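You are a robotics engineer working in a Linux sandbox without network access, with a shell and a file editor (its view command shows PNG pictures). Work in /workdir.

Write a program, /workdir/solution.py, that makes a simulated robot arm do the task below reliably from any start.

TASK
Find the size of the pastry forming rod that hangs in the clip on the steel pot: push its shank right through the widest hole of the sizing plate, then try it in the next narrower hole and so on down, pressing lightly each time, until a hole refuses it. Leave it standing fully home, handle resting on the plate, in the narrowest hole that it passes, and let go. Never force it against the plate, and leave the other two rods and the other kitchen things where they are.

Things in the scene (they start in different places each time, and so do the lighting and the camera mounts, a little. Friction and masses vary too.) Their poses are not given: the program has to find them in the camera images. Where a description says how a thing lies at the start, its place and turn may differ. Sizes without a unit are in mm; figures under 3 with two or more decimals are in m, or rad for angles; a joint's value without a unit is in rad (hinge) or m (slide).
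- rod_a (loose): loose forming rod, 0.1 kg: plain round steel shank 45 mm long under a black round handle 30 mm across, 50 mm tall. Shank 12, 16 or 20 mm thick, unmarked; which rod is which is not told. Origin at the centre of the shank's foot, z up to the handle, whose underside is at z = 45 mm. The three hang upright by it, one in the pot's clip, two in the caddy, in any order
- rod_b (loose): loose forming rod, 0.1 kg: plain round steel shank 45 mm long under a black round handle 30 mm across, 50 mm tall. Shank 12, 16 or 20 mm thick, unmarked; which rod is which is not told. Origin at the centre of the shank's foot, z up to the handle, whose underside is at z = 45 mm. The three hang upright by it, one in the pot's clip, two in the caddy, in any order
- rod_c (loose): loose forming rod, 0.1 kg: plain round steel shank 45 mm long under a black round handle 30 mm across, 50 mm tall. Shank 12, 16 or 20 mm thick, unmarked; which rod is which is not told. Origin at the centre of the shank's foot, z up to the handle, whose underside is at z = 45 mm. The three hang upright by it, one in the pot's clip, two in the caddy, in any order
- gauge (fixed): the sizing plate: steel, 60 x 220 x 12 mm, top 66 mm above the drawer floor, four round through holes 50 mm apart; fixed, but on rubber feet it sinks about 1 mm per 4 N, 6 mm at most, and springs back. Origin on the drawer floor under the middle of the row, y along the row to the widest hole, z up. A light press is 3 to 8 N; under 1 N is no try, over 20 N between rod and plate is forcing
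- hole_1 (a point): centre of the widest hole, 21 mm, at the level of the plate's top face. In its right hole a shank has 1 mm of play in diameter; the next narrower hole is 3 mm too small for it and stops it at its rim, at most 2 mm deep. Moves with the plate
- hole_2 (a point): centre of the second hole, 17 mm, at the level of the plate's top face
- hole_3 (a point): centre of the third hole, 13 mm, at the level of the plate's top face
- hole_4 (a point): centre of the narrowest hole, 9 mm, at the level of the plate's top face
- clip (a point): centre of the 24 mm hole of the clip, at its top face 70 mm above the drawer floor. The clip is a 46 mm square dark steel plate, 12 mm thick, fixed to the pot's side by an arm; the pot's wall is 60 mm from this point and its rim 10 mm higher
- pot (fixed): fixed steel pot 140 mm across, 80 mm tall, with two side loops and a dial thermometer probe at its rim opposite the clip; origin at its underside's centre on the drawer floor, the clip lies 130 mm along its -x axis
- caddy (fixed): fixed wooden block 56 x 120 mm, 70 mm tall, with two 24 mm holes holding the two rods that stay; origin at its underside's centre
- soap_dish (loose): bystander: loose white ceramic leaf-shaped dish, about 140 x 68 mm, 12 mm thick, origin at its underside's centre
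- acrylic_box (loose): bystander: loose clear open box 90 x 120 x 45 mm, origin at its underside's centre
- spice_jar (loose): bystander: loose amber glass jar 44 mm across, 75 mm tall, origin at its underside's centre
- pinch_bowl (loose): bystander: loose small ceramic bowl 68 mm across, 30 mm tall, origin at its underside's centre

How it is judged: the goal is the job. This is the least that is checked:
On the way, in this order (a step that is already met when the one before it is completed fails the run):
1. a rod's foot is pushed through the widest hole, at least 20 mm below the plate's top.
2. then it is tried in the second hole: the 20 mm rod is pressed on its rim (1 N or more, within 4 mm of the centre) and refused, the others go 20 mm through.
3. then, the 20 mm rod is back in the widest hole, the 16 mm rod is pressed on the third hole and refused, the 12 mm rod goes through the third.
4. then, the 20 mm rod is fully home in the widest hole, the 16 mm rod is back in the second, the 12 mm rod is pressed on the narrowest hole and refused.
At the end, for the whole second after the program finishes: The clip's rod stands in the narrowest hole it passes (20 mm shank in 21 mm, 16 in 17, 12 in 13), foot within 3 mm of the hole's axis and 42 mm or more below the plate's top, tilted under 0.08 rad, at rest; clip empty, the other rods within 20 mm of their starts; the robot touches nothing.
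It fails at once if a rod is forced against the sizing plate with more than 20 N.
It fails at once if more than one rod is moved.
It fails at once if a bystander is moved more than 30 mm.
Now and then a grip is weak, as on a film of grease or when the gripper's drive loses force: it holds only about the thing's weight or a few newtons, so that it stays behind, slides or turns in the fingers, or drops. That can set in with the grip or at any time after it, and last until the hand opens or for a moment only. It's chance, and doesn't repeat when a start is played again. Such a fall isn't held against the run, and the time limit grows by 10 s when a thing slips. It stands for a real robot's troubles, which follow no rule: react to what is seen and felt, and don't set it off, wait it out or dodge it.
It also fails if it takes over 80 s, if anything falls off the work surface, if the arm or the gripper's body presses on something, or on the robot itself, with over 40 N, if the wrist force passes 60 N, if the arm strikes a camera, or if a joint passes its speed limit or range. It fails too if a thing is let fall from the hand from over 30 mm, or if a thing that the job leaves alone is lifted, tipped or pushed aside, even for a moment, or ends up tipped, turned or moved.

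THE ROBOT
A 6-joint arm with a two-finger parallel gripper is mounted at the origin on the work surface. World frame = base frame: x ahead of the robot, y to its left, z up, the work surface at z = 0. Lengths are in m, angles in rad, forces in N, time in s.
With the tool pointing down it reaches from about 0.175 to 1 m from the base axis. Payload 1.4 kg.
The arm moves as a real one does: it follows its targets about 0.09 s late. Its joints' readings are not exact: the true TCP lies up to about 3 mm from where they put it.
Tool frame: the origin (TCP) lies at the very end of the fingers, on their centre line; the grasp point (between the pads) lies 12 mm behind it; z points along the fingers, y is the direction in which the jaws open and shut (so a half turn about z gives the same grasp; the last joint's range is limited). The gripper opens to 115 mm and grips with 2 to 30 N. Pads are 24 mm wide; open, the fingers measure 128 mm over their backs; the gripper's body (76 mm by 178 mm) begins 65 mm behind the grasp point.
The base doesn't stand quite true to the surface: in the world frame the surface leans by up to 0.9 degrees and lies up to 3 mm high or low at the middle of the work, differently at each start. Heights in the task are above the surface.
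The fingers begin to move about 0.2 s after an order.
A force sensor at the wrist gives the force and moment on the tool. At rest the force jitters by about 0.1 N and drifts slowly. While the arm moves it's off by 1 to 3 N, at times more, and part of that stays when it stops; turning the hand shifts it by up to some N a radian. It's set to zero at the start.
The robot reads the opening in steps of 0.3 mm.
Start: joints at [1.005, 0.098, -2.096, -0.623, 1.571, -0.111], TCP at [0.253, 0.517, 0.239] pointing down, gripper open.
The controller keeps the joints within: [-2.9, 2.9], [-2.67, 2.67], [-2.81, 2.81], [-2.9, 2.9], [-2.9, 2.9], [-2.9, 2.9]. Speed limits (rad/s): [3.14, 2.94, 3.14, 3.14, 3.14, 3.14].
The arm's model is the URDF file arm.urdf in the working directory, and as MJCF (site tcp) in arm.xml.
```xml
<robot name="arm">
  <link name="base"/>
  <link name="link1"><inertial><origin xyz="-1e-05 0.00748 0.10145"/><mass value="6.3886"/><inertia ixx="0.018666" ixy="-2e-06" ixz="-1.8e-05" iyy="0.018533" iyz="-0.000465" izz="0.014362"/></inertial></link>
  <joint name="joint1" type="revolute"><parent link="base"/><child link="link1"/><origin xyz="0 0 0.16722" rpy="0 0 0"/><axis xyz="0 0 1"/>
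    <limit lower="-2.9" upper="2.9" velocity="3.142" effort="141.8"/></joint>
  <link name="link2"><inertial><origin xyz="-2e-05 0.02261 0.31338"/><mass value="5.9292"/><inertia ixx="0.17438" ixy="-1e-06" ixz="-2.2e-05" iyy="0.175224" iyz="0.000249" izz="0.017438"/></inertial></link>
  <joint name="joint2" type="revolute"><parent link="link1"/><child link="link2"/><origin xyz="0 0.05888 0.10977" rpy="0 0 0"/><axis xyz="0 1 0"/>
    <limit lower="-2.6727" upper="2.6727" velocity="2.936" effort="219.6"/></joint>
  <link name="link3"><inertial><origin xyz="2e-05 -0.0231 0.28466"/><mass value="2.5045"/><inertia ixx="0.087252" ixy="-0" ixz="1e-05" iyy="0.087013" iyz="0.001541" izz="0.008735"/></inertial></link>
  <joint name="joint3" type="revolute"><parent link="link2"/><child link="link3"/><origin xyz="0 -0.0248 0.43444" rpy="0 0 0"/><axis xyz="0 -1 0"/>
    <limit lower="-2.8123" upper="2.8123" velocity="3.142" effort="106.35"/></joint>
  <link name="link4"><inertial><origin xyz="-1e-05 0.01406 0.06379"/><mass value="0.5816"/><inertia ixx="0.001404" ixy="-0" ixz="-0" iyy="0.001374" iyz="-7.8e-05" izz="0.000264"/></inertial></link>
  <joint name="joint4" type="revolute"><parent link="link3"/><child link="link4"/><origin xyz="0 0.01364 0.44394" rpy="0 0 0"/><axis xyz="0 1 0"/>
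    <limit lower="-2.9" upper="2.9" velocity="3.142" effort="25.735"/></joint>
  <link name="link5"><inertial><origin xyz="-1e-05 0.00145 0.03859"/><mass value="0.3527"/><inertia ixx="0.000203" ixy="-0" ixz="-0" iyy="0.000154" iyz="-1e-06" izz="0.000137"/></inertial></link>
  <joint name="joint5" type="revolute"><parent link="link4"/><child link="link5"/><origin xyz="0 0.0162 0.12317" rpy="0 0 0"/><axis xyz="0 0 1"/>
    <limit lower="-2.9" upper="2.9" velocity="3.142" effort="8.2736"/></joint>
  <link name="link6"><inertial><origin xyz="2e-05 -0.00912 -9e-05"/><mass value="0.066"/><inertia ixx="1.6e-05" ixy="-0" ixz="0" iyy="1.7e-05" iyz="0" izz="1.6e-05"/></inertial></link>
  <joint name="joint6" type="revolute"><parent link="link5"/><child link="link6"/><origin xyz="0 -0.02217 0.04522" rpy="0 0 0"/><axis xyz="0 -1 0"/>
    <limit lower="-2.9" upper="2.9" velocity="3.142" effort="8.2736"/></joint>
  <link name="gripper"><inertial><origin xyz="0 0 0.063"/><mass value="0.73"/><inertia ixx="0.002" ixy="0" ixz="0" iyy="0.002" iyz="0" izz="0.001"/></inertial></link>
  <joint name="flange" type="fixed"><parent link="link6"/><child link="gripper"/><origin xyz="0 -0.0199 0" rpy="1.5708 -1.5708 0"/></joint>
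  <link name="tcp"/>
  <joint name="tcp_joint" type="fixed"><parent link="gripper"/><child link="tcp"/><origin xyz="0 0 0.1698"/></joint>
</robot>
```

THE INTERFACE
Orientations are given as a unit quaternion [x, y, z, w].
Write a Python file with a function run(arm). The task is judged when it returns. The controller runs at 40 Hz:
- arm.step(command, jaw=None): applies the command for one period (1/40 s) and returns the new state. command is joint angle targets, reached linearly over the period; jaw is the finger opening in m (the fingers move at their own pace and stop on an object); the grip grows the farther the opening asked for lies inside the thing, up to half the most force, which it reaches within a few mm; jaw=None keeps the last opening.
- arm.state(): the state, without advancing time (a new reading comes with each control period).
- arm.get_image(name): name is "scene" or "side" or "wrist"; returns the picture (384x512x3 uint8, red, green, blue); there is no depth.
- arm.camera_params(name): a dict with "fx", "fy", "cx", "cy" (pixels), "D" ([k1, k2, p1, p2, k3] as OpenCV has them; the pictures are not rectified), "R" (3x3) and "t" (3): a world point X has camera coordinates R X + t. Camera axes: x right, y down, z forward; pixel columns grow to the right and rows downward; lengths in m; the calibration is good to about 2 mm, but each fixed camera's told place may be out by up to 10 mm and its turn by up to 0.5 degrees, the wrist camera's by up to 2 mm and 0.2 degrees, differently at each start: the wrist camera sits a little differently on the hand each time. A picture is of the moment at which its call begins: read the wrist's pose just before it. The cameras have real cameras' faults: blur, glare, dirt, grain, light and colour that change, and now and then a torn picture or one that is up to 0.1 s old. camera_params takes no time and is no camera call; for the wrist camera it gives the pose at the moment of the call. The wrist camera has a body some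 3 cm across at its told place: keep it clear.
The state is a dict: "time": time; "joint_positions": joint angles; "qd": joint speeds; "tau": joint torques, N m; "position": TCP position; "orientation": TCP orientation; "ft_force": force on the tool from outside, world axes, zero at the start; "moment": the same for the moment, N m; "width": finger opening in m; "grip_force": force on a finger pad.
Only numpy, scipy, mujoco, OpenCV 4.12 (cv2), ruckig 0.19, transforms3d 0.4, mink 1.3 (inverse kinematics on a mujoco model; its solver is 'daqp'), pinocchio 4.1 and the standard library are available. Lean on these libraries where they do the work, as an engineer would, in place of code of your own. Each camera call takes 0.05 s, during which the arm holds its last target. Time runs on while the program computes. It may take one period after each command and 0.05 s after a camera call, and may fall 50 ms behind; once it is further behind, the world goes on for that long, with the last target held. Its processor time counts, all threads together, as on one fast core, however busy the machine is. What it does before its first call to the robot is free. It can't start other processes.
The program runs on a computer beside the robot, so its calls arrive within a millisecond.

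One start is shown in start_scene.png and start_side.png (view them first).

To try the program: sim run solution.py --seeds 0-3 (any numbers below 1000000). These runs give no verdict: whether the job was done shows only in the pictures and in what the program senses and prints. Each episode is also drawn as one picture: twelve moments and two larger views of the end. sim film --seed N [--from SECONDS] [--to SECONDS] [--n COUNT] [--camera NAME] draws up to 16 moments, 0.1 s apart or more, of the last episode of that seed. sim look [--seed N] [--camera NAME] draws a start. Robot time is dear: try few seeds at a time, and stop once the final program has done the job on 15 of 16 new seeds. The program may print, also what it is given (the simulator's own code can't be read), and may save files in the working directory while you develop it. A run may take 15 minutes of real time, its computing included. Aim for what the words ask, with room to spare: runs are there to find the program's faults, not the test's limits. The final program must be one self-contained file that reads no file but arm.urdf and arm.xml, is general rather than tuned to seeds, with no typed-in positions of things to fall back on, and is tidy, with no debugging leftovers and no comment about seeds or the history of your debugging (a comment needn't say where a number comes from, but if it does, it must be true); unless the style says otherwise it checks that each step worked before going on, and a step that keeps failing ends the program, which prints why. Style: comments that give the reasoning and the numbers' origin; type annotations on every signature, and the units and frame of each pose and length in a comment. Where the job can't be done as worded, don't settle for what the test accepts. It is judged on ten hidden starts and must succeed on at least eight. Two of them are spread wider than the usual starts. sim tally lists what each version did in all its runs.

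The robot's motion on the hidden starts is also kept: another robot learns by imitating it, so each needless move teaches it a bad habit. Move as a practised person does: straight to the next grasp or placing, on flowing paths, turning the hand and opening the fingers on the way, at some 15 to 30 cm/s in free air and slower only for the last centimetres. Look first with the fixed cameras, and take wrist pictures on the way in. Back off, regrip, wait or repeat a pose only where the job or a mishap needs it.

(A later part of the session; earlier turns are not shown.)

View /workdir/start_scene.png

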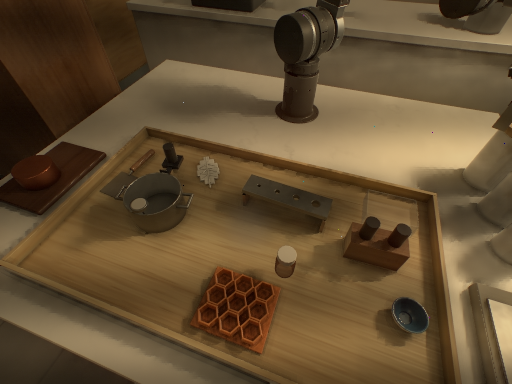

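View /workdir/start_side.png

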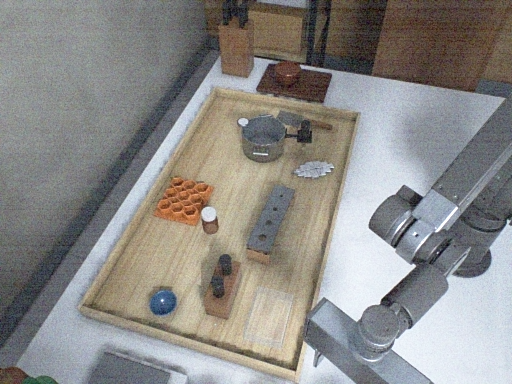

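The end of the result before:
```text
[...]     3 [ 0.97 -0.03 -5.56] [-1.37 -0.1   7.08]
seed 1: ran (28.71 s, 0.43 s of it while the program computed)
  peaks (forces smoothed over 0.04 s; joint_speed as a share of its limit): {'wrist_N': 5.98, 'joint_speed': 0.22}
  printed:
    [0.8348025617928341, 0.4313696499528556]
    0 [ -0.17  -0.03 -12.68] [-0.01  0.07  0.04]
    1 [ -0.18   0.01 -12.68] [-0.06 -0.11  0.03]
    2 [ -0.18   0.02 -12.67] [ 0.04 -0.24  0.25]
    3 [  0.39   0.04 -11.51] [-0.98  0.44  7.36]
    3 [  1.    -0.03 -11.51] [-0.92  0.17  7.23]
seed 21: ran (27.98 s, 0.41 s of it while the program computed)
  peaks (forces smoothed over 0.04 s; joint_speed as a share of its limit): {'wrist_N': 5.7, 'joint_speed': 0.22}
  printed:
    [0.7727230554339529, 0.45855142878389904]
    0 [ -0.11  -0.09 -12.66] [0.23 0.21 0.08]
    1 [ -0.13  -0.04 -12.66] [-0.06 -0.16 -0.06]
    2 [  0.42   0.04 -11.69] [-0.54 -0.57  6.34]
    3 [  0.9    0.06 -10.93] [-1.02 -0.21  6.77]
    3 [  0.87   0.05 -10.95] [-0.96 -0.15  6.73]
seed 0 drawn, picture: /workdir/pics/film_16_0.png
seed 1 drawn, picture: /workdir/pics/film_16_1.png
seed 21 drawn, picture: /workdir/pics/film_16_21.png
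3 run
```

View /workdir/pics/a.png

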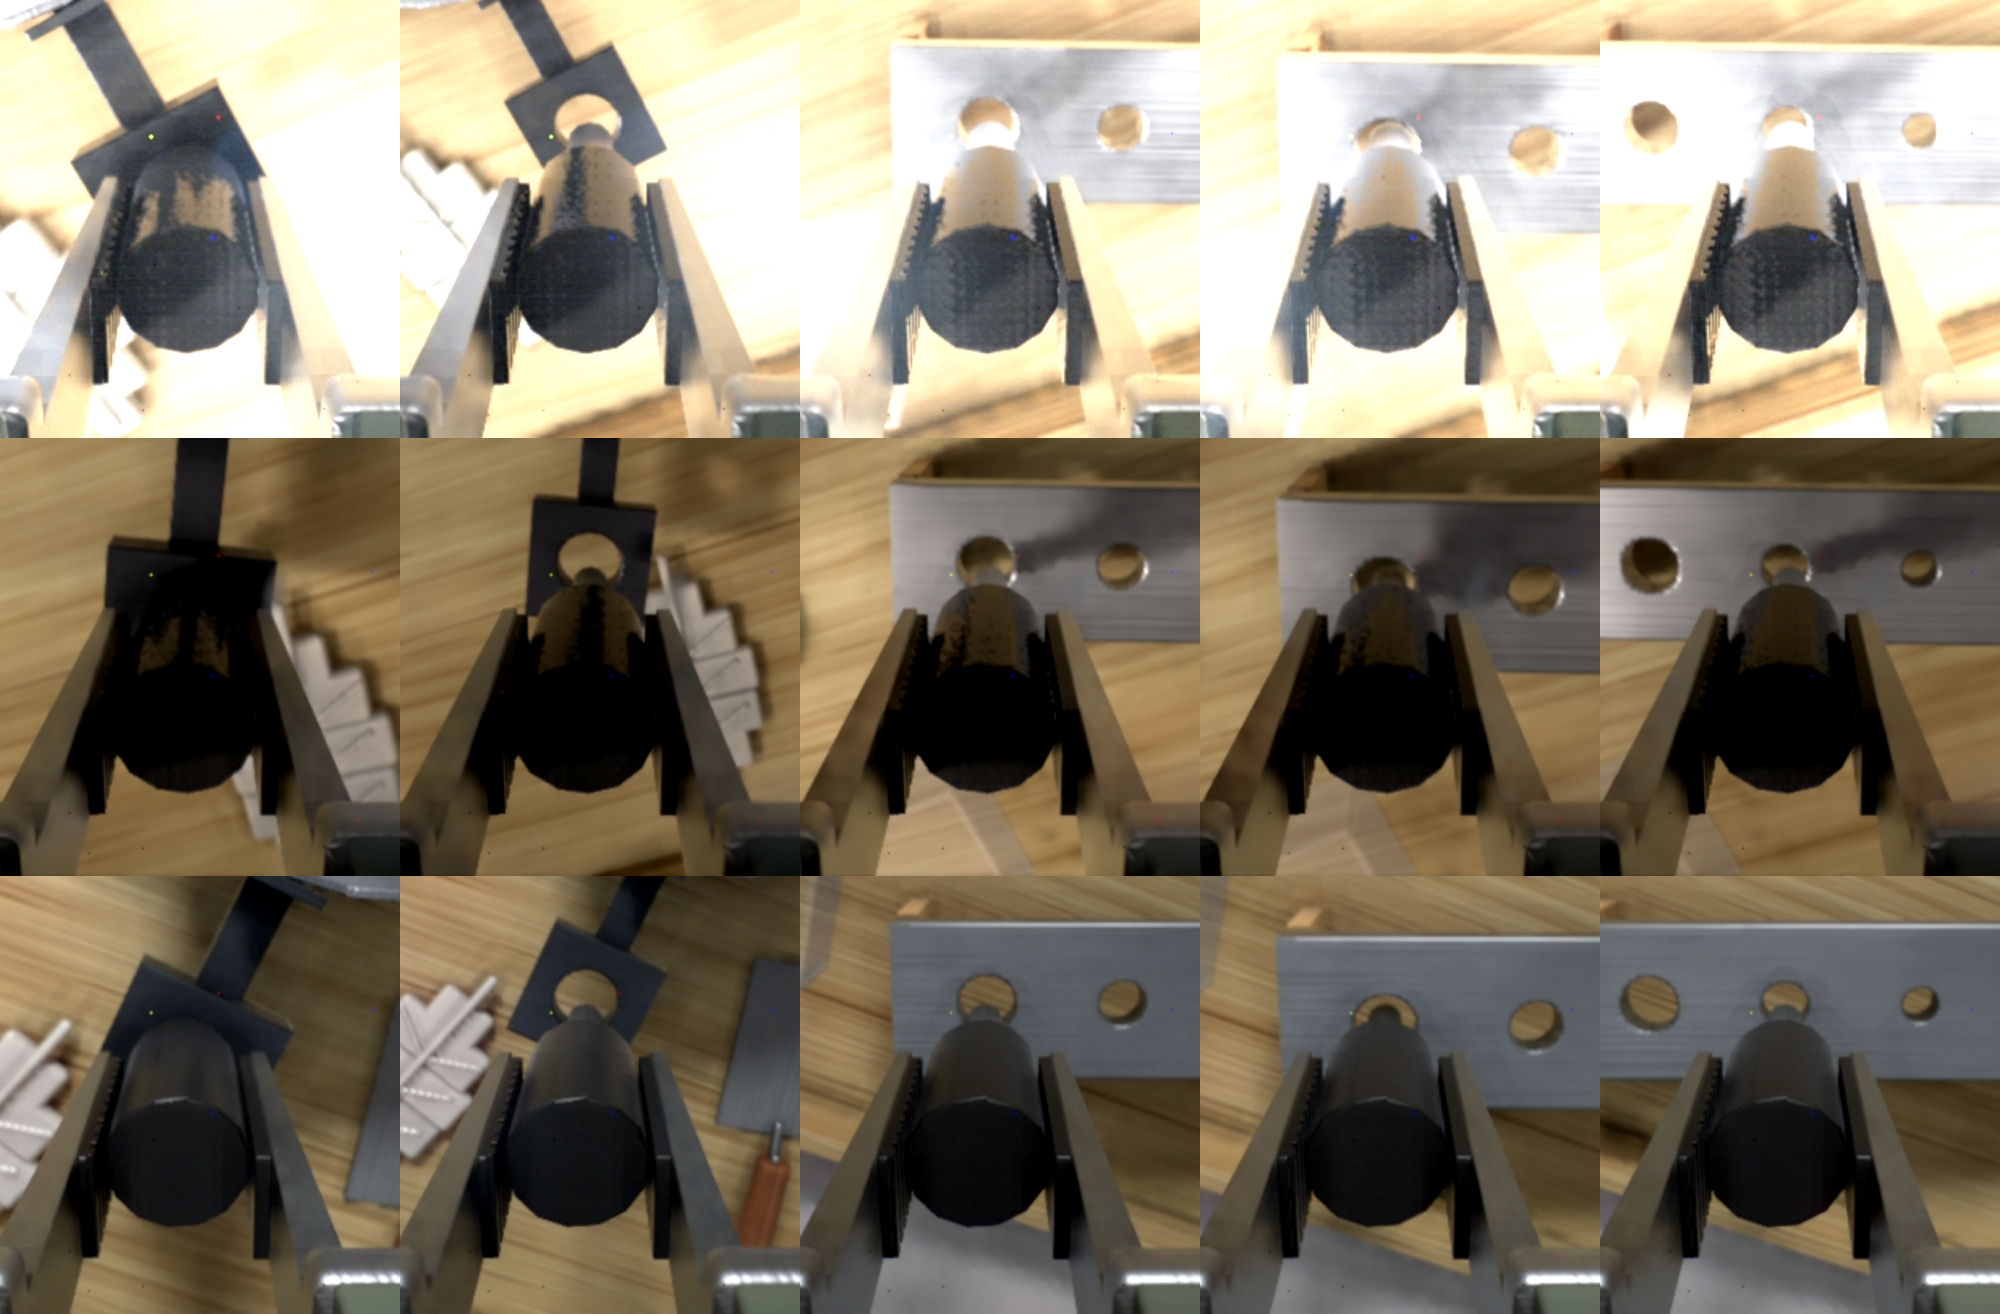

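```bash
cd /workdir; python3 - <<'E'
import pickle,glob,cv2,numpy as np
np.set_printoptions(precision=2,suppress=True,linewidth=200)
rows=[]
for f in sorted(glob.glob('data/e2_*')):
    d=pickle.load(open(f,'rb'));print(d['P']*1e3,d['R']*1e3,[(t,round(s['time'],2),round(s['position'][2]*1e3,1),s['width'],round(s['grip_force'],1)) for t,s,_,_ in d['shots']])
    rows.append(np.hstack([cv2.resize(d['shots'][i][2][110:384,130:380],None,fx=1.6,fy=1.6,interpolation=cv2.INTER_CUBIC) for i in (2,9,10,11,12)]))
    t0=d['shots'][11][1]['time'];t1=d['shots'][12][1]['time']
    for p,s in d['log'][::2]:
        if t0<s['time']<t1+.6: print(round(s['time'],2),round((p[2]-d['P'][2]-.061)*1e3,2),round((s['position'][2]-d['P'][2]-.061)*1e3,2),(s['position'][:2]-p[:2])*1e3,s['ft_force'],s['moment']*10,round(s['grip_force'],1))
cv2.imwrite('pics/a.png',np.vstack(rows)[...,::-1])
E
```

View /workdir/pics/a.png

```text
[ 477.44  131.44   76.31 -378.48   -0.08    0.07] [ 518.41 -226.65   73.42  120.12   -0.06    0.29] [('p1', 2.41, np.float64(200.1), 0.115178, 0.0), ('r0', 4.33, np.float64(169.7), 0.060116, 0.0), ('pre', 5.71, np.float64(88.0), 0.060116, 0.0), ('grasp', 6.46, np.float64(89.8), 0.029526, 15.0), ('lift', 7.33, np.float64(154.6), 0.029526, 15.0), ('h0', 9.61, np.float64(149.4), 0.029526, 15.0), ('d0', 11.93, np.float64(124.7), 0.029526, 15.0), ('h1', 13.36, np.float64(149.7), 0.029526, 15.0), ('d1', 15.68, np.float64(124.8), 0.029526, 15.0), ('h2', 17.11, np.float64(149.6), 0.029526, 15.0), ('d2', 18.91, np.float64(132.1), 0.029526, 15.0), ('h3', 20.28, np.float64(149.5), 0.029526, 15.0), ('d3', 22.11, np.float64(131.7), 0.029526, 15.0), ('h3', 23.13, np.float64(149.0), 0.029526, 15.0), ('d3', 24.96, np.float64(131.7), 0.029526, 15.0)]
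20.38 11.4 11.97 [-0.04 -0.27] [ 1.19 -1.35 -0.99] [-0.54 -0.47 -0.15] 15.0
20.43 10.8 11.87 [ 0.12 -0.18] [ 1.22 -1.4  -0.94] [-0.61 -0.34 -0.2 ] 15.0
20.48 10.2 11.61 [ 0.38 -0.11] [ 1.13 -1.43 -0.94] [-0.62 -0.45 -0.28] 15.0
20.53 9.6 11.12 [ 0.58 -0.07] [ 1.3  -1.44 -0.95] [-0.67 -0.41 -0.25] 15.0
20.58 9.0 10.5 [ 0.71 -0.04] [ 1.37 -1.41 -0.91] [-0.66 -0.45 -0.16] 15.0
20.63 8.4 9.78 [ 0.68 -0.03] [ 1.34 -1.64 -1.12] [-0.58 -0.47 -0.2 ] 15.0
20.68 7.8 8.99 [ 0.52 -0.02] [ 1.46 -1.54 -1.14] [-0.64 -0.47 -0.17] 15.0
20.73 7.2 8.22 [ 0.33 -0.01] [ 1.   -1.29 -1.21] [-0.54 -0.54 -0.27] 15.0
20.78 6.6 7.52 [ 0.18 -0.01] [ 0.94 -1.6  -0.89] [-0.61 -0.28 -0.24] 15.0
20.83 6.0 6.89 [ 0.1 -0. ] [ 1.05 -1.49 -0.65] [-0.55 -0.4  -0.24] 15.0
20.88 5.4 6.3 [0.08 0.  ] [ 1.19 -1.56 -0.9 ] [-0.58 -0.37 -0.15] 15.0
20.93 4.8 5.73 [0.08 0.  ] [ 1.11 -1.58 -1.14] [-0.58 -0.48 -0.14] 15.0
20.98 4.2 5.15 [0.09 0.  ] [ 1.13 -1.69 -0.87] [-0.55 -0.46 -0.09] 15.0
21.03 3.6 4.56 [0.08 0.01] [ 1.07 -1.39 -0.93] [-0.61 -0.42 -0.2 ] 15.0
21.08 3.0 3.95 [0.07 0.01] [ 1.23 -1.65 -0.93] [-0.61 -0.33 -0.18] 15.0
21.13 2.4 3.34 [0.05 0.01] [ 1.2  -1.26 -0.93] [-0.58 -0.45 -0.11] 15.0
21.18 1.8 2.73 [0.04 0.01] [ 1.12 -1.37 -0.83] [-0.6  -0.37 -0.18] 15.0
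21.23 1.2 2.12 [0.02 0.01] [ 1.45 -1.47 -0.84] [-0.59 -0.37 -0.19] 15.0
21.28 0.6 1.51 [0.02 0.01] [ 1.17 -1.13 -0.79] [-0.6  -0.38 -0.19] 15.0
21.33 0.0 0.91 [0.02 0.01] [ 1.35 -1.37 -0.86] [-0.63 -0.43 -0.16] 15.0
21.38 -0.6 0.31 [0.02 0.01] [ 1.03 -1.29 -0.94] [-0.6  -0.48 -0.19] 15.0
21.43 -1.2 -0.29 [0.01 0.01] [ 1.1  -1.38 -0.88] [-0.7  -0.44 -0.14] 15.0
21.48 -1.8 -0.89 [0.01 0.01] [ 1.09 -1.4  -0.91] [-0.57 -0.39 -0.09] 15.0
21.53 -2.4 -1.49 [0.01 0.01] [ 0.91 -1.18 -0.83] [-0.57 -0.41 -0.23] 15.0
21.58 -3.0 -2.09 [0.01 0.01] [ 1.03 -1.27 -1.11] [-0.55 -0.5  -0.13] 15.0
21.63 -3.6 -2.69 [0.01 0.01] [ 1.23 -1.41 -1.06] [-0.61 -0.41 -0.16] 15.0
21.68 -4.2 -3.29 [0.01 0.01] [ 1.25 -1.2  -1.12] [-0.59 -0.42 -0.12] 15.0
21.73 -4.8 -3.89 [0.01 0.01] [ 1.2  -1.32 -1.01] [-0.6  -0.48 -0.17] 15.0
21.78 -5.4 -4.33 [0.19 0.01] [ 0.89 -1.3   1.6 ] [-0.96  0.62 -0.26] 15.0
21.83 -6.0 -4.64 [0.5 0. ] [ 0.73 -1.31  2.89] [-0.92  1.12 -0.13] 15.0
21.88 -6.3 -4.98 [0.77 0.  ] [ 0.26 -1.56  4.34] [-0.99  1.56 -0.21] 15.0
21.93 -6.3 -5.33 [ 0.93 -0.  ] [ 0.1  -1.61  5.73] [-1.18  2.15 -0.18] 15.0
21.98 -6.3 -5.56 [ 0.94 -0.  ] [-0.11 -1.57  6.14] [-1.09  2.17 -0.19] 15.0
22.03 -6.3 -5.57 [ 0.96 -0.  ] [-0.1  -1.62  6.32] [-1.3   2.42 -0.23] 15.0
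22.08 -6.3 -5.57 [ 0.97 -0.01] [-0.15 -1.67  6.24] [-1.33  2.36 -0.21] 15.0
22.18 -5.68 -5.57 [ 0.97 -0.  ] [-0.17 -1.6   6.13] [-1.33  2.46 -0.16] 15.0
22.23 -4.08 -5.54 [ 0.95 -0.01] [-0.16 -1.61  6.01] [-1.23  2.21 -0.16] 15.0
22.28 -1.82 -5.29 [0.52 0.07] [ 1.37 -0.95  4.4 ] [ 0.42 -1.08 -0.16] 15.0
22.33 -0.05 -4.47 [-0.28  0.1 ] [ 1.96 -1.14  1.2 ] [-0.69 -1.54 -0.16] 15.0
22.38 2.56 -3.22 [-1.28  0.1 ] [ 1.02 -1.19 -1.51] [-0.67 -0.27 -0.17] 15.0
22.43 5.25 -1.12 [-1.76  0.11] [ 1.09 -1.07 -1.38] [-0.55 -0.24 -0.11] 15.0
22.48 7.26 1.86 [-1.59  0.1 ] [ 0.68 -1.6  -1.1 ] [-0.58 -0.27 -0.22] 15.0
22.53 9.33 5.22 [-0.94  0.08] [ 1.09 -1.3  -0.97] [-0.61 -0.38 -0.25] 15.0
22.58 11.11 8.23 [-0.25  0.06] [ 0.94 -1.42 -0.81] [-0.6  -0.44 -0.11] 15.0
22.63 12.0 10.65 [0.1  0.05] [ 0.77 -1.76 -0.92] [-0.68 -0.43 -0.24] 15.0
22.68 12.0 12.45 [-0.04  0.05] [ 1.01 -1.65 -0.71] [-0.64 -0.32 -0.21] 15.0
[ 548.11  172.88   71.6  -329.62    0.1    -0.24] [ 533.95 -150.48   75.27 -412.27   -0.08   -0.85] [('p1', 2.31, np.float64(199.9), 0.115178, 0.0), ('r0', 4.13, np.float64(170.1), 0.060116, 0.0), ('pre', 5.48, np.float64(89.6), 0.060116, 0.0), ('grasp', 6.23, np.float64(91.6), 0.029526, 14.3), ('lift', 7.11, np.float64(156.4), 0.029526, 14.3), ('h0', 9.26, np.float64(144.3), 0.029526, 14.3), ('d0', 11.58, np.float64(119.9), 0.029526, 14.3), ('h1', 13.01, np.float64(145.1), 0.029526, 14.3), ('d1', 15.33, np.float64(119.9), 0.029526, 14.3), ('h2', 16.76, np.float64(145.1), 0.029526, 14.3), ('d2', 19.06, np.float64(120.9), 0.029526, 15.0), ('h3', 20.48, np.float64(145.0), 0.029526, 15.0), ('d3', 22.76, np.float64(121.7), 0.029526, 15.0), ('h3', 23.83, np.float64(144.3), 0.029526, 15.0), ('d3', 26.11, np.float64(121.7), 0.029526, 15.0)]
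20.58 11.4 12.13 [ 0.05 -0.35] [ 0.04 -0.53 -1.05] [-0.08  0.05  0.1 ] 15.0
20.63 10.8 11.96 [ 0.15 -0.23] [ 0.16 -0.63 -0.87] [-0.04  0.05  0.05] 15.0
20.68 10.2 11.62 [ 0.34 -0.13] [ 0.02 -0.58 -1.03] [-0.05  0.05  0.07] 15.0
20.73 9.6 11.06 [ 0.47 -0.06] [ 0.07 -0.56 -0.91] [-0.11 -0.01  0.15] 15.0
20.78 9.0 10.43 [ 0.59 -0.02] [ 0.12 -0.53 -0.91] [-0.03  0.01  0.06] 15.0
20.83 8.4 9.77 [0.65 0.  ] [ 0.17 -0.3  -0.9 ] [-0.03 -0.01  0.11] 15.0
20.88 7.8 9.05 [0.58 0.01] [ 0.05 -0.59 -0.87] [-0.   -0.06  0.11] 15.0
20.93 7.2 8.31 [0.43 0.01] [ 0.22 -0.7  -0.91] [-0.06  0.07  0.11] 15.0
20.98 6.6 7.6 [ 0.27 -0.  ] [ 0.16 -0.35 -0.94] [0.05 0.1  0.12] 15.0
21.03 6.0 6.94 [ 0.16 -0.01] [ 0.03 -0.15 -0.73] [-0.02  0.05  0.05] 15.0
21.08 5.4 6.33 [ 0.1  -0.01] [ 0.15 -0.37 -0.84] [-0.08  0.1   0.07] 15.0
21.13 4.8 5.73 [0.09 0.  ] [ 0.21 -0.17 -0.62] [-0.1   0.04  0.07] 15.0
21.18 4.2 5.15 [0.09 0.  ] [ 0.17 -0.45 -0.76] [-0.05  0.08  0.02] 15.0
21.23 3.6 4.56 [0.08 0.01] [ 0.24 -0.26 -0.66] [-0.16  0.07  0.01] 15.0
21.28 3.0 3.96 [0.07 0.  ] [ 0.15 -0.27 -0.63] [-0.09  0.08 -0.01] 15.0
21.33 2.4 3.34 [0.06 0.  ] [ 0.22 -0.55 -0.71] [-0.07  0.03  0.01] 15.0
21.38 1.8 2.73 [0.04 0.01] [ 0.09 -0.32 -0.74] [ 0.01 -0.01  0.02] 15.0
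21.43 1.2 2.12 [0.03 0.01] [-0.11 -0.31 -0.72] [-0.01  0.03  0.09] 15.0
21.48 0.6 1.52 [0.02 0.01] [ 0.04 -0.5  -0.91] [-0.12 -0.01  0.14] 15.0
21.53 0.0 0.91 [0.02 0.01] [-0.25 -0.45 -0.81] [ 0.01 -0.04  0.12] 15.0
21.58 -0.6 0.31 [0.01 0.  ] [-0.19 -0.65 -0.72] [-0.1   0.12  0.13] 15.0
21.63 -1.2 -0.29 [0.01 0.01] [-0.16 -0.45 -0.68] [0.04 0.02 0.08] 15.0
21.68 -1.8 -0.89 [0.01 0.01] [-0.24 -0.36 -0.81] [-0.06  0.04  0.04] 15.0
21.73 -2.4 -1.49 [0.01 0.01] [-0.16 -0.13 -0.44] [0.06 0.02 0.13] 15.0
21.78 -3.0 -2.09 [0.01 0.01] [-0.07 -0.31 -0.81] [-0.07  0.03  0.11] 15.0
21.83 -3.6 -2.69 [0.01 0.01] [-0.28 -0.28 -0.91] [-0.02 -0.03  0.16] 15.0
21.88 -4.2 -3.29 [0.01 0.01] [-0.08 -0.46 -0.81] [0.01 0.04 0.08] 15.0
21.93 -4.8 -3.89 [0.01 0.01] [ 0.   -0.6  -0.87] [0.03 0.07 0.2 ] 15.0
21.98 -5.4 -4.49 [0.01 0.01] [-0.08 -0.42 -1.19] [-0.08  0.01  0.1 ] 15.0
22.03 -6.0 -5.09 [0.01 0.01] [-0.04 -0.38 -0.78] [-0.07  0.11  0.04] 15.0
22.08 -6.6 -5.7 [0.   0.01] [-0.02 -0.42 -0.91] [-0.07 -0.03  0.11] 15.0
22.13 -7.2 -6.29 [0.01 0.01] [-0.13 -0.79 -0.69] [-0.06  0.05  0.06] 15.0
22.18 -7.8 -6.89 [0.01 0.01] [-0.27 -0.76 -0.72] [-0.05 -0.04 -0.04] 15.0
22.23 -8.4 -7.49 [0.01 0.01] [-0.1  -0.35 -1.15] [-0.09 -0.04  0.09] 15.0
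22.28 -9.0 -8.09 [0.   0.01] [ 0.11 -0.23 -0.93] [-0.12 -0.    0.12] 15.0
22.33 -9.6 -8.7 [0.   0.01] [ 0.07 -0.43 -1.05] [-0.08 -0.04  0.1 ] 15.0
22.38 -10.2 -9.29 [0.01 0.01] [-0.04 -0.59 -0.97] [-0.06 -0.03  0.14] 15.0
22.43 -10.8 -9.73 [0.18 0.02] [-0.23 -0.5   1.39] [-0.42  0.78  0.16] 15.0
22.48 -11.4 -10.03 [0.48 0.04] [-0.29 -0.58  2.63] [-0.29  1.21  0.09] 15.0
22.53 -11.7 -10.37 [0.72 0.06] [-0.77 -0.68  3.86] [-0.38  1.67  0.08] 15.0
22.58 -11.7 -10.7 [0.87 0.06] [-0.77 -0.76  4.85] [-0.72  2.1   0.1 ] 15.0
22.63 -11.7 -10.92 [0.89 0.06] [-0.82 -0.59  5.62] [-0.77  2.12  0.07] 15.0
22.68 -11.7 -10.93 [0.89 0.06] [-0.98 -0.79  5.62] [-0.77  2.27  0.12] 15.0
22.73 -11.7 -10.93 [0.9  0.06] [-1.14 -0.79  5.74] [-0.84  2.38  0.04] 15.0
22.83 -11.08 -10.93 [0.9  0.07] [-1.03 -0.72  5.74] [-0.76  2.3   0.12] 15.0
22.88 -9.48 -10.91 [0.88 0.06] [-0.88 -0.59  5.53] [-0.69  2.14  0.03] 15.0
22.93 -6.75 -10.65 [0.57 0.1 ] [0.31 0.01 3.96] [ 0.71 -0.54  0.15] 15.0
22.98 -4.76 -9.86 [-0.31  0.06] [ 0.38 -0.4   0.99] [-0.04 -0.93  0.12] 15.0
23.03 -1.66 -8.5 [-1.45 -0.02] [-0.35 -0.44 -1.46] [-0.09  0.1   0.16] 15.0
23.08 1.83 -6.03 [-1.95 -0.06] [-0.21 -0.48 -1.3 ] [-0.07  0.05  0.11] 15.0
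23.13 4.96 -2.45 [-1.81 -0.05] [ 0.35 -0.21 -0.76] [-0.14  0.01  0.05] 15.0
23.18 6.98 1.8 [-1.21 -0.  ] [-0.41 -0.73 -0.64] [ 0.   -0.06  0.22] 15.0
23.23 9.7 5.93 [-0.32  0.04] [-0.36  0.13 -0.72] [-0.16 -0.15  0.06] 15.0
23.28 11.34 9.24 [0.25 0.07] [-0.35 -0.38 -0.41] [-0.05 -0.07  0.11] 15.0
23.33 12.0 11.63 [0.45 0.08] [-0.11 -0.49 -0.89] [-0.11 -0.09  0.1 ] 15.0
[459.35 112.46  71.51 363.04   0.1    0.19] [ 550.84 -268.63   72.71  -83.07   -0.1    -0.13] [('p1', 2.56, np.float64(200.0), 0.115178, 0.0), ('r0', 4.56, np.float64(169.6), 0.060116, 0.0), ('pre', 5.93, np.float64(87.2), 0.060116, 0.0), ('grasp', 6.68, np.float64(89.0), 0.029526, 15.0), ('lift', 7.56, np.float64(153.8), 0.029526, 15.0), ('h0', 9.91, np.float64(144.5), 0.029526, 15.0), ('d0', 12.23, np.float64(119.8), 0.029526, 15.0), ('h1', 13.66, np.float64(144.3), 0.029526, 15.0), ('d1', 15.98, np.float64(119.8), 0.029526, 15.0), ('h2', 17.41, np.float64(144.3), 0.029526, 15.0), ('d2', 19.73, np.float64(119.8), 0.029526, 15.0), ('h3', 21.16, np.float64(144.2), 0.029526, 15.0), ('d3', 23.43, np.float64(121.0), 0.029526, 15.0), ('h3', 24.51, np.float64(144.2), 0.029526, 15.0), ('d3', 26.83, np.float64(121.0), 0.029526, 15.0)]
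21.26 11.4 11.71 [ 0.17 -0.23] [-0.54  0.   -1.21] [-0.12 -0.   -0.01] 15.0
21.31 10.8 11.66 [ 0.1  -0.13] [-0.57 -0.11 -1.23] [-0.03  0.12  0.  ] 15.0
21.36 10.2 11.63 [ 0.15 -0.06] [-0.6  -0.02 -1.25] [-0.11  0.03 -0.02] 15.0
21.41 9.6 11.39 [ 0.28 -0.03] [-0.53 -0.16 -1.07] [-0.03  0.06 -0.07] 15.0
21.46 9.0 10.79 [ 0.25 -0.  ] [-0.73  0.02 -0.94] [-0.09 -0.    0.08] 15.0
21.51 8.4 9.96 [0.14 0.01] [-0.81 -0.09 -1.4 ] [-0.05  0.07 -0.01] 15.0
21.56 7.8 9.1 [0.04 0.01] [-0.67 -0.22 -1.13] [-0.11 -0.   -0.  ] 15.0
21.61 7.2 8.28 [-0.03  0.02] [-0.82 -0.27 -0.97] [-0.09  0.08 -0.08] 15.0
21.66 6.6 7.55 [-0.05  0.02] [-0.61  0.   -1.02] [-0.09  0.13 -0.09] 15.0
21.71 6.0 6.89 [-0.05  0.02] [-0.73 -0.14 -0.86] [-0.05  0.01 -0.  ] 15.0
21.76 5.4 6.27 [-0.04  0.02] [-0.69 -0.06 -0.94] [-0.01  0.05 -0.  ] 15.0
21.81 4.8 5.68 [-0.02  0.02] [-0.57 -0.16 -0.86] [-0.02  0.06 -0.06] 15.0
21.86 4.2 5.1 [-0.01  0.02] [-0.66 -0.03 -0.81] [-0.05  0.03  0.02] 15.0
21.91 3.6 4.51 [0.   0.02] [-0.87 -0.3  -1.11] [-0.05  0.05 -0.03] 15.0
21.96 3.0 3.92 [0.   0.02] [-0.67 -0.11 -1.16] [-0.04  0.03  0.01] 15.0
22.01 2.4 3.32 [0.   0.02] [-0.58 -0.08 -1.31] [-0.1   0.07 -0.03] 15.0
22.06 1.8 2.71 [0.   0.02] [-0.61 -0.22 -1.23] [-0.09  0.03  0.05] 15.0
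22.11 1.2 2.11 [-0.    0.01] [-0.51  0.07 -1.19] [-0.09 -0.06 -0.05] 15.0
22.16 0.6 1.51 [0.   0.02] [-0.51 -0.05 -1.17] [-0.09 -0.02  0.05] 15.0
22.21 0.0 0.9 [-0.    0.02] [-0.54 -0.09 -1.13] [-0.15  0.1   0.01] 15.0
22.26 -0.6 0.3 [-0.    0.02] [-0.38  0.04 -1.03] [-0.08  0.04 -0.04] 15.0
22.31 -1.2 -0.29 [0.   0.02] [-0.47 -0.22 -1.19] [-0.05  0.01  0.05] 15.0
22.36 -1.8 -0.89 [0.   0.01] [-0.65 -0.22 -1.01] [-0.08  0.03 -0.04] 15.0
22.41 -2.4 -1.49 [0.   0.02] [-0.66 -0.13 -1.15] [-0.06  0.01 -0.01] 15.0
22.46 -3.0 -1.97 [0.14 0.03] [-0.61 -0.11  1.04] [0.24 0.37 0.05] 15.0
22.51 -3.6 -2.27 [0.47 0.05] [-0.85  0.01  1.97] [ 0.67  0.41 -0.02] 15.0
22.56 -4.2 -2.64 [0.71 0.06] [-0.65  0.24  2.43] [ 1.03  0.43 -0.05] 15.0
22.61 -4.8 -3.16 [0.77 0.06] [-0.75  0.36  2.46] [ 1.1   0.48 -0.  ] 15.0
22.66 -5.4 -3.81 [0.69 0.06] [-0.74  0.11  2.43] [0.87 0.32 0.  ] 15.0
22.71 -6.0 -4.55 [0.54 0.06] [-0.85  0.01  2.23] [0.52 0.32 0.02] 15.0
22.76 -6.6 -5.29 [0.39 0.06] [-0.64 -0.03  2.44] [ 0.35  0.17 -0.08] 15.0
22.81 -7.2 -6.01 [0.28 0.07] [-0.52  0.06  2.29] [ 0.21  0.04 -0.08] 15.0
22.86 -7.8 -6.69 [0.22 0.07] [-0.41  0.1   2.46] [0.08 0.02 0.04] 15.0
22.91 -8.4 -7.34 [0.18 0.07] [-0.4   0.01  2.28] [ 0.01 -0.07  0.03] 15.0
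22.96 -9.0 -7.97 [0.15 0.06] [-0.56  0.11  2.49] [ 0.07 -0.04 -0.07] 15.0
23.01 -9.6 -8.6 [0.13 0.05] [-0.46  0.    2.43] [ 0.05 -0.01  0.02] 15.0
23.06 -10.2 -9.21 [0.1  0.05] [-0.71  0.06  2.2 ] [-0.03 -0.1  -0.03] 15.0
23.11 -10.8 -9.83 [0.08 0.04] [-0.78  0.13  2.07] [-0.   -0.04 -0.06] 15.0
23.16 -11.4 -10.45 [0.06 0.04] [-0.54 -0.22  2.28] [-0.01  0.03  0.02] 15.0
23.21 -11.7 -10.94 [0.17 0.05] [-0.96  0.35  4.14] [ 0.75  1.03 -0.02] 15.0
23.26 -11.7 -11.32 [0.32 0.04] [-1.35  0.5   5.37] [1.31 1.87 0.08] 15.0
23.31 -11.7 -11.52 [0.35 0.05] [-1.54  0.38  6.06] [1.57 2.17 0.08] 15.0
23.36 -11.7 -11.52 [0.37 0.04] [-1.55  0.45  6.15] [ 1.05  1.93 -0.  ] 15.0
23.41 -11.7 -11.51 [0.38 0.04] [-1.6   0.35  6.14] [1.18 2.04 0.01] 15.0
23.51 -11.08 -11.51 [0.39 0.04] [-1.54  0.41  6.15] [ 1.19  2.05 -0.01] 15.0
23.56 -9.48 -11.48 [0.37 0.04] [-1.49  0.38  5.74] [ 1.04  1.82 -0.02] 15.0
23.61 -6.75 -11.19 [ 0.   -0.01] [-0.11 -0.47  4.31] [-0.77 -1.23  0.01] 15.0
23.66 -4.76 -10.34 [-0.87  0.01] [-0.43 -0.33  0.94] [-0.01 -0.79  0.03] 15.0
23.71 -1.66 -8.86 [-1.95  0.06] [-0.62 -0.26 -1.87] [-0.05  0.16 -0.08] 15.0
23.76 1.83 -6.25 [-2.34  0.08] [-0.71 -0.15 -1.58] [-0.09  0.16 -0.1 ] 15.0
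23.81 4.96 -2.57 [-2.09  0.07] [-0.74 -0.75 -1.59] [-0.09  0.17  0.01] 15.0
23.86 6.98 1.73 [-1.4   0.04] [-1.1   0.05 -1.18] [-0.09  0.13 -0.02] 15.0
23.91 9.7 5.89 [-0.43 -0.01] [-0.85 -0.13 -0.95] [-0.07 -0.01  0.08] 15.0
23.96 11.34 9.21 [ 0.19 -0.03] [-0.31  0.18 -1.08] [-0.04 -0.05  0.01] 15.0
24.01 12.0 11.6 [ 0.41 -0.04] [-0.53  0.3  -0.98] [-0.09  0.12 -0.03] 15.0
```

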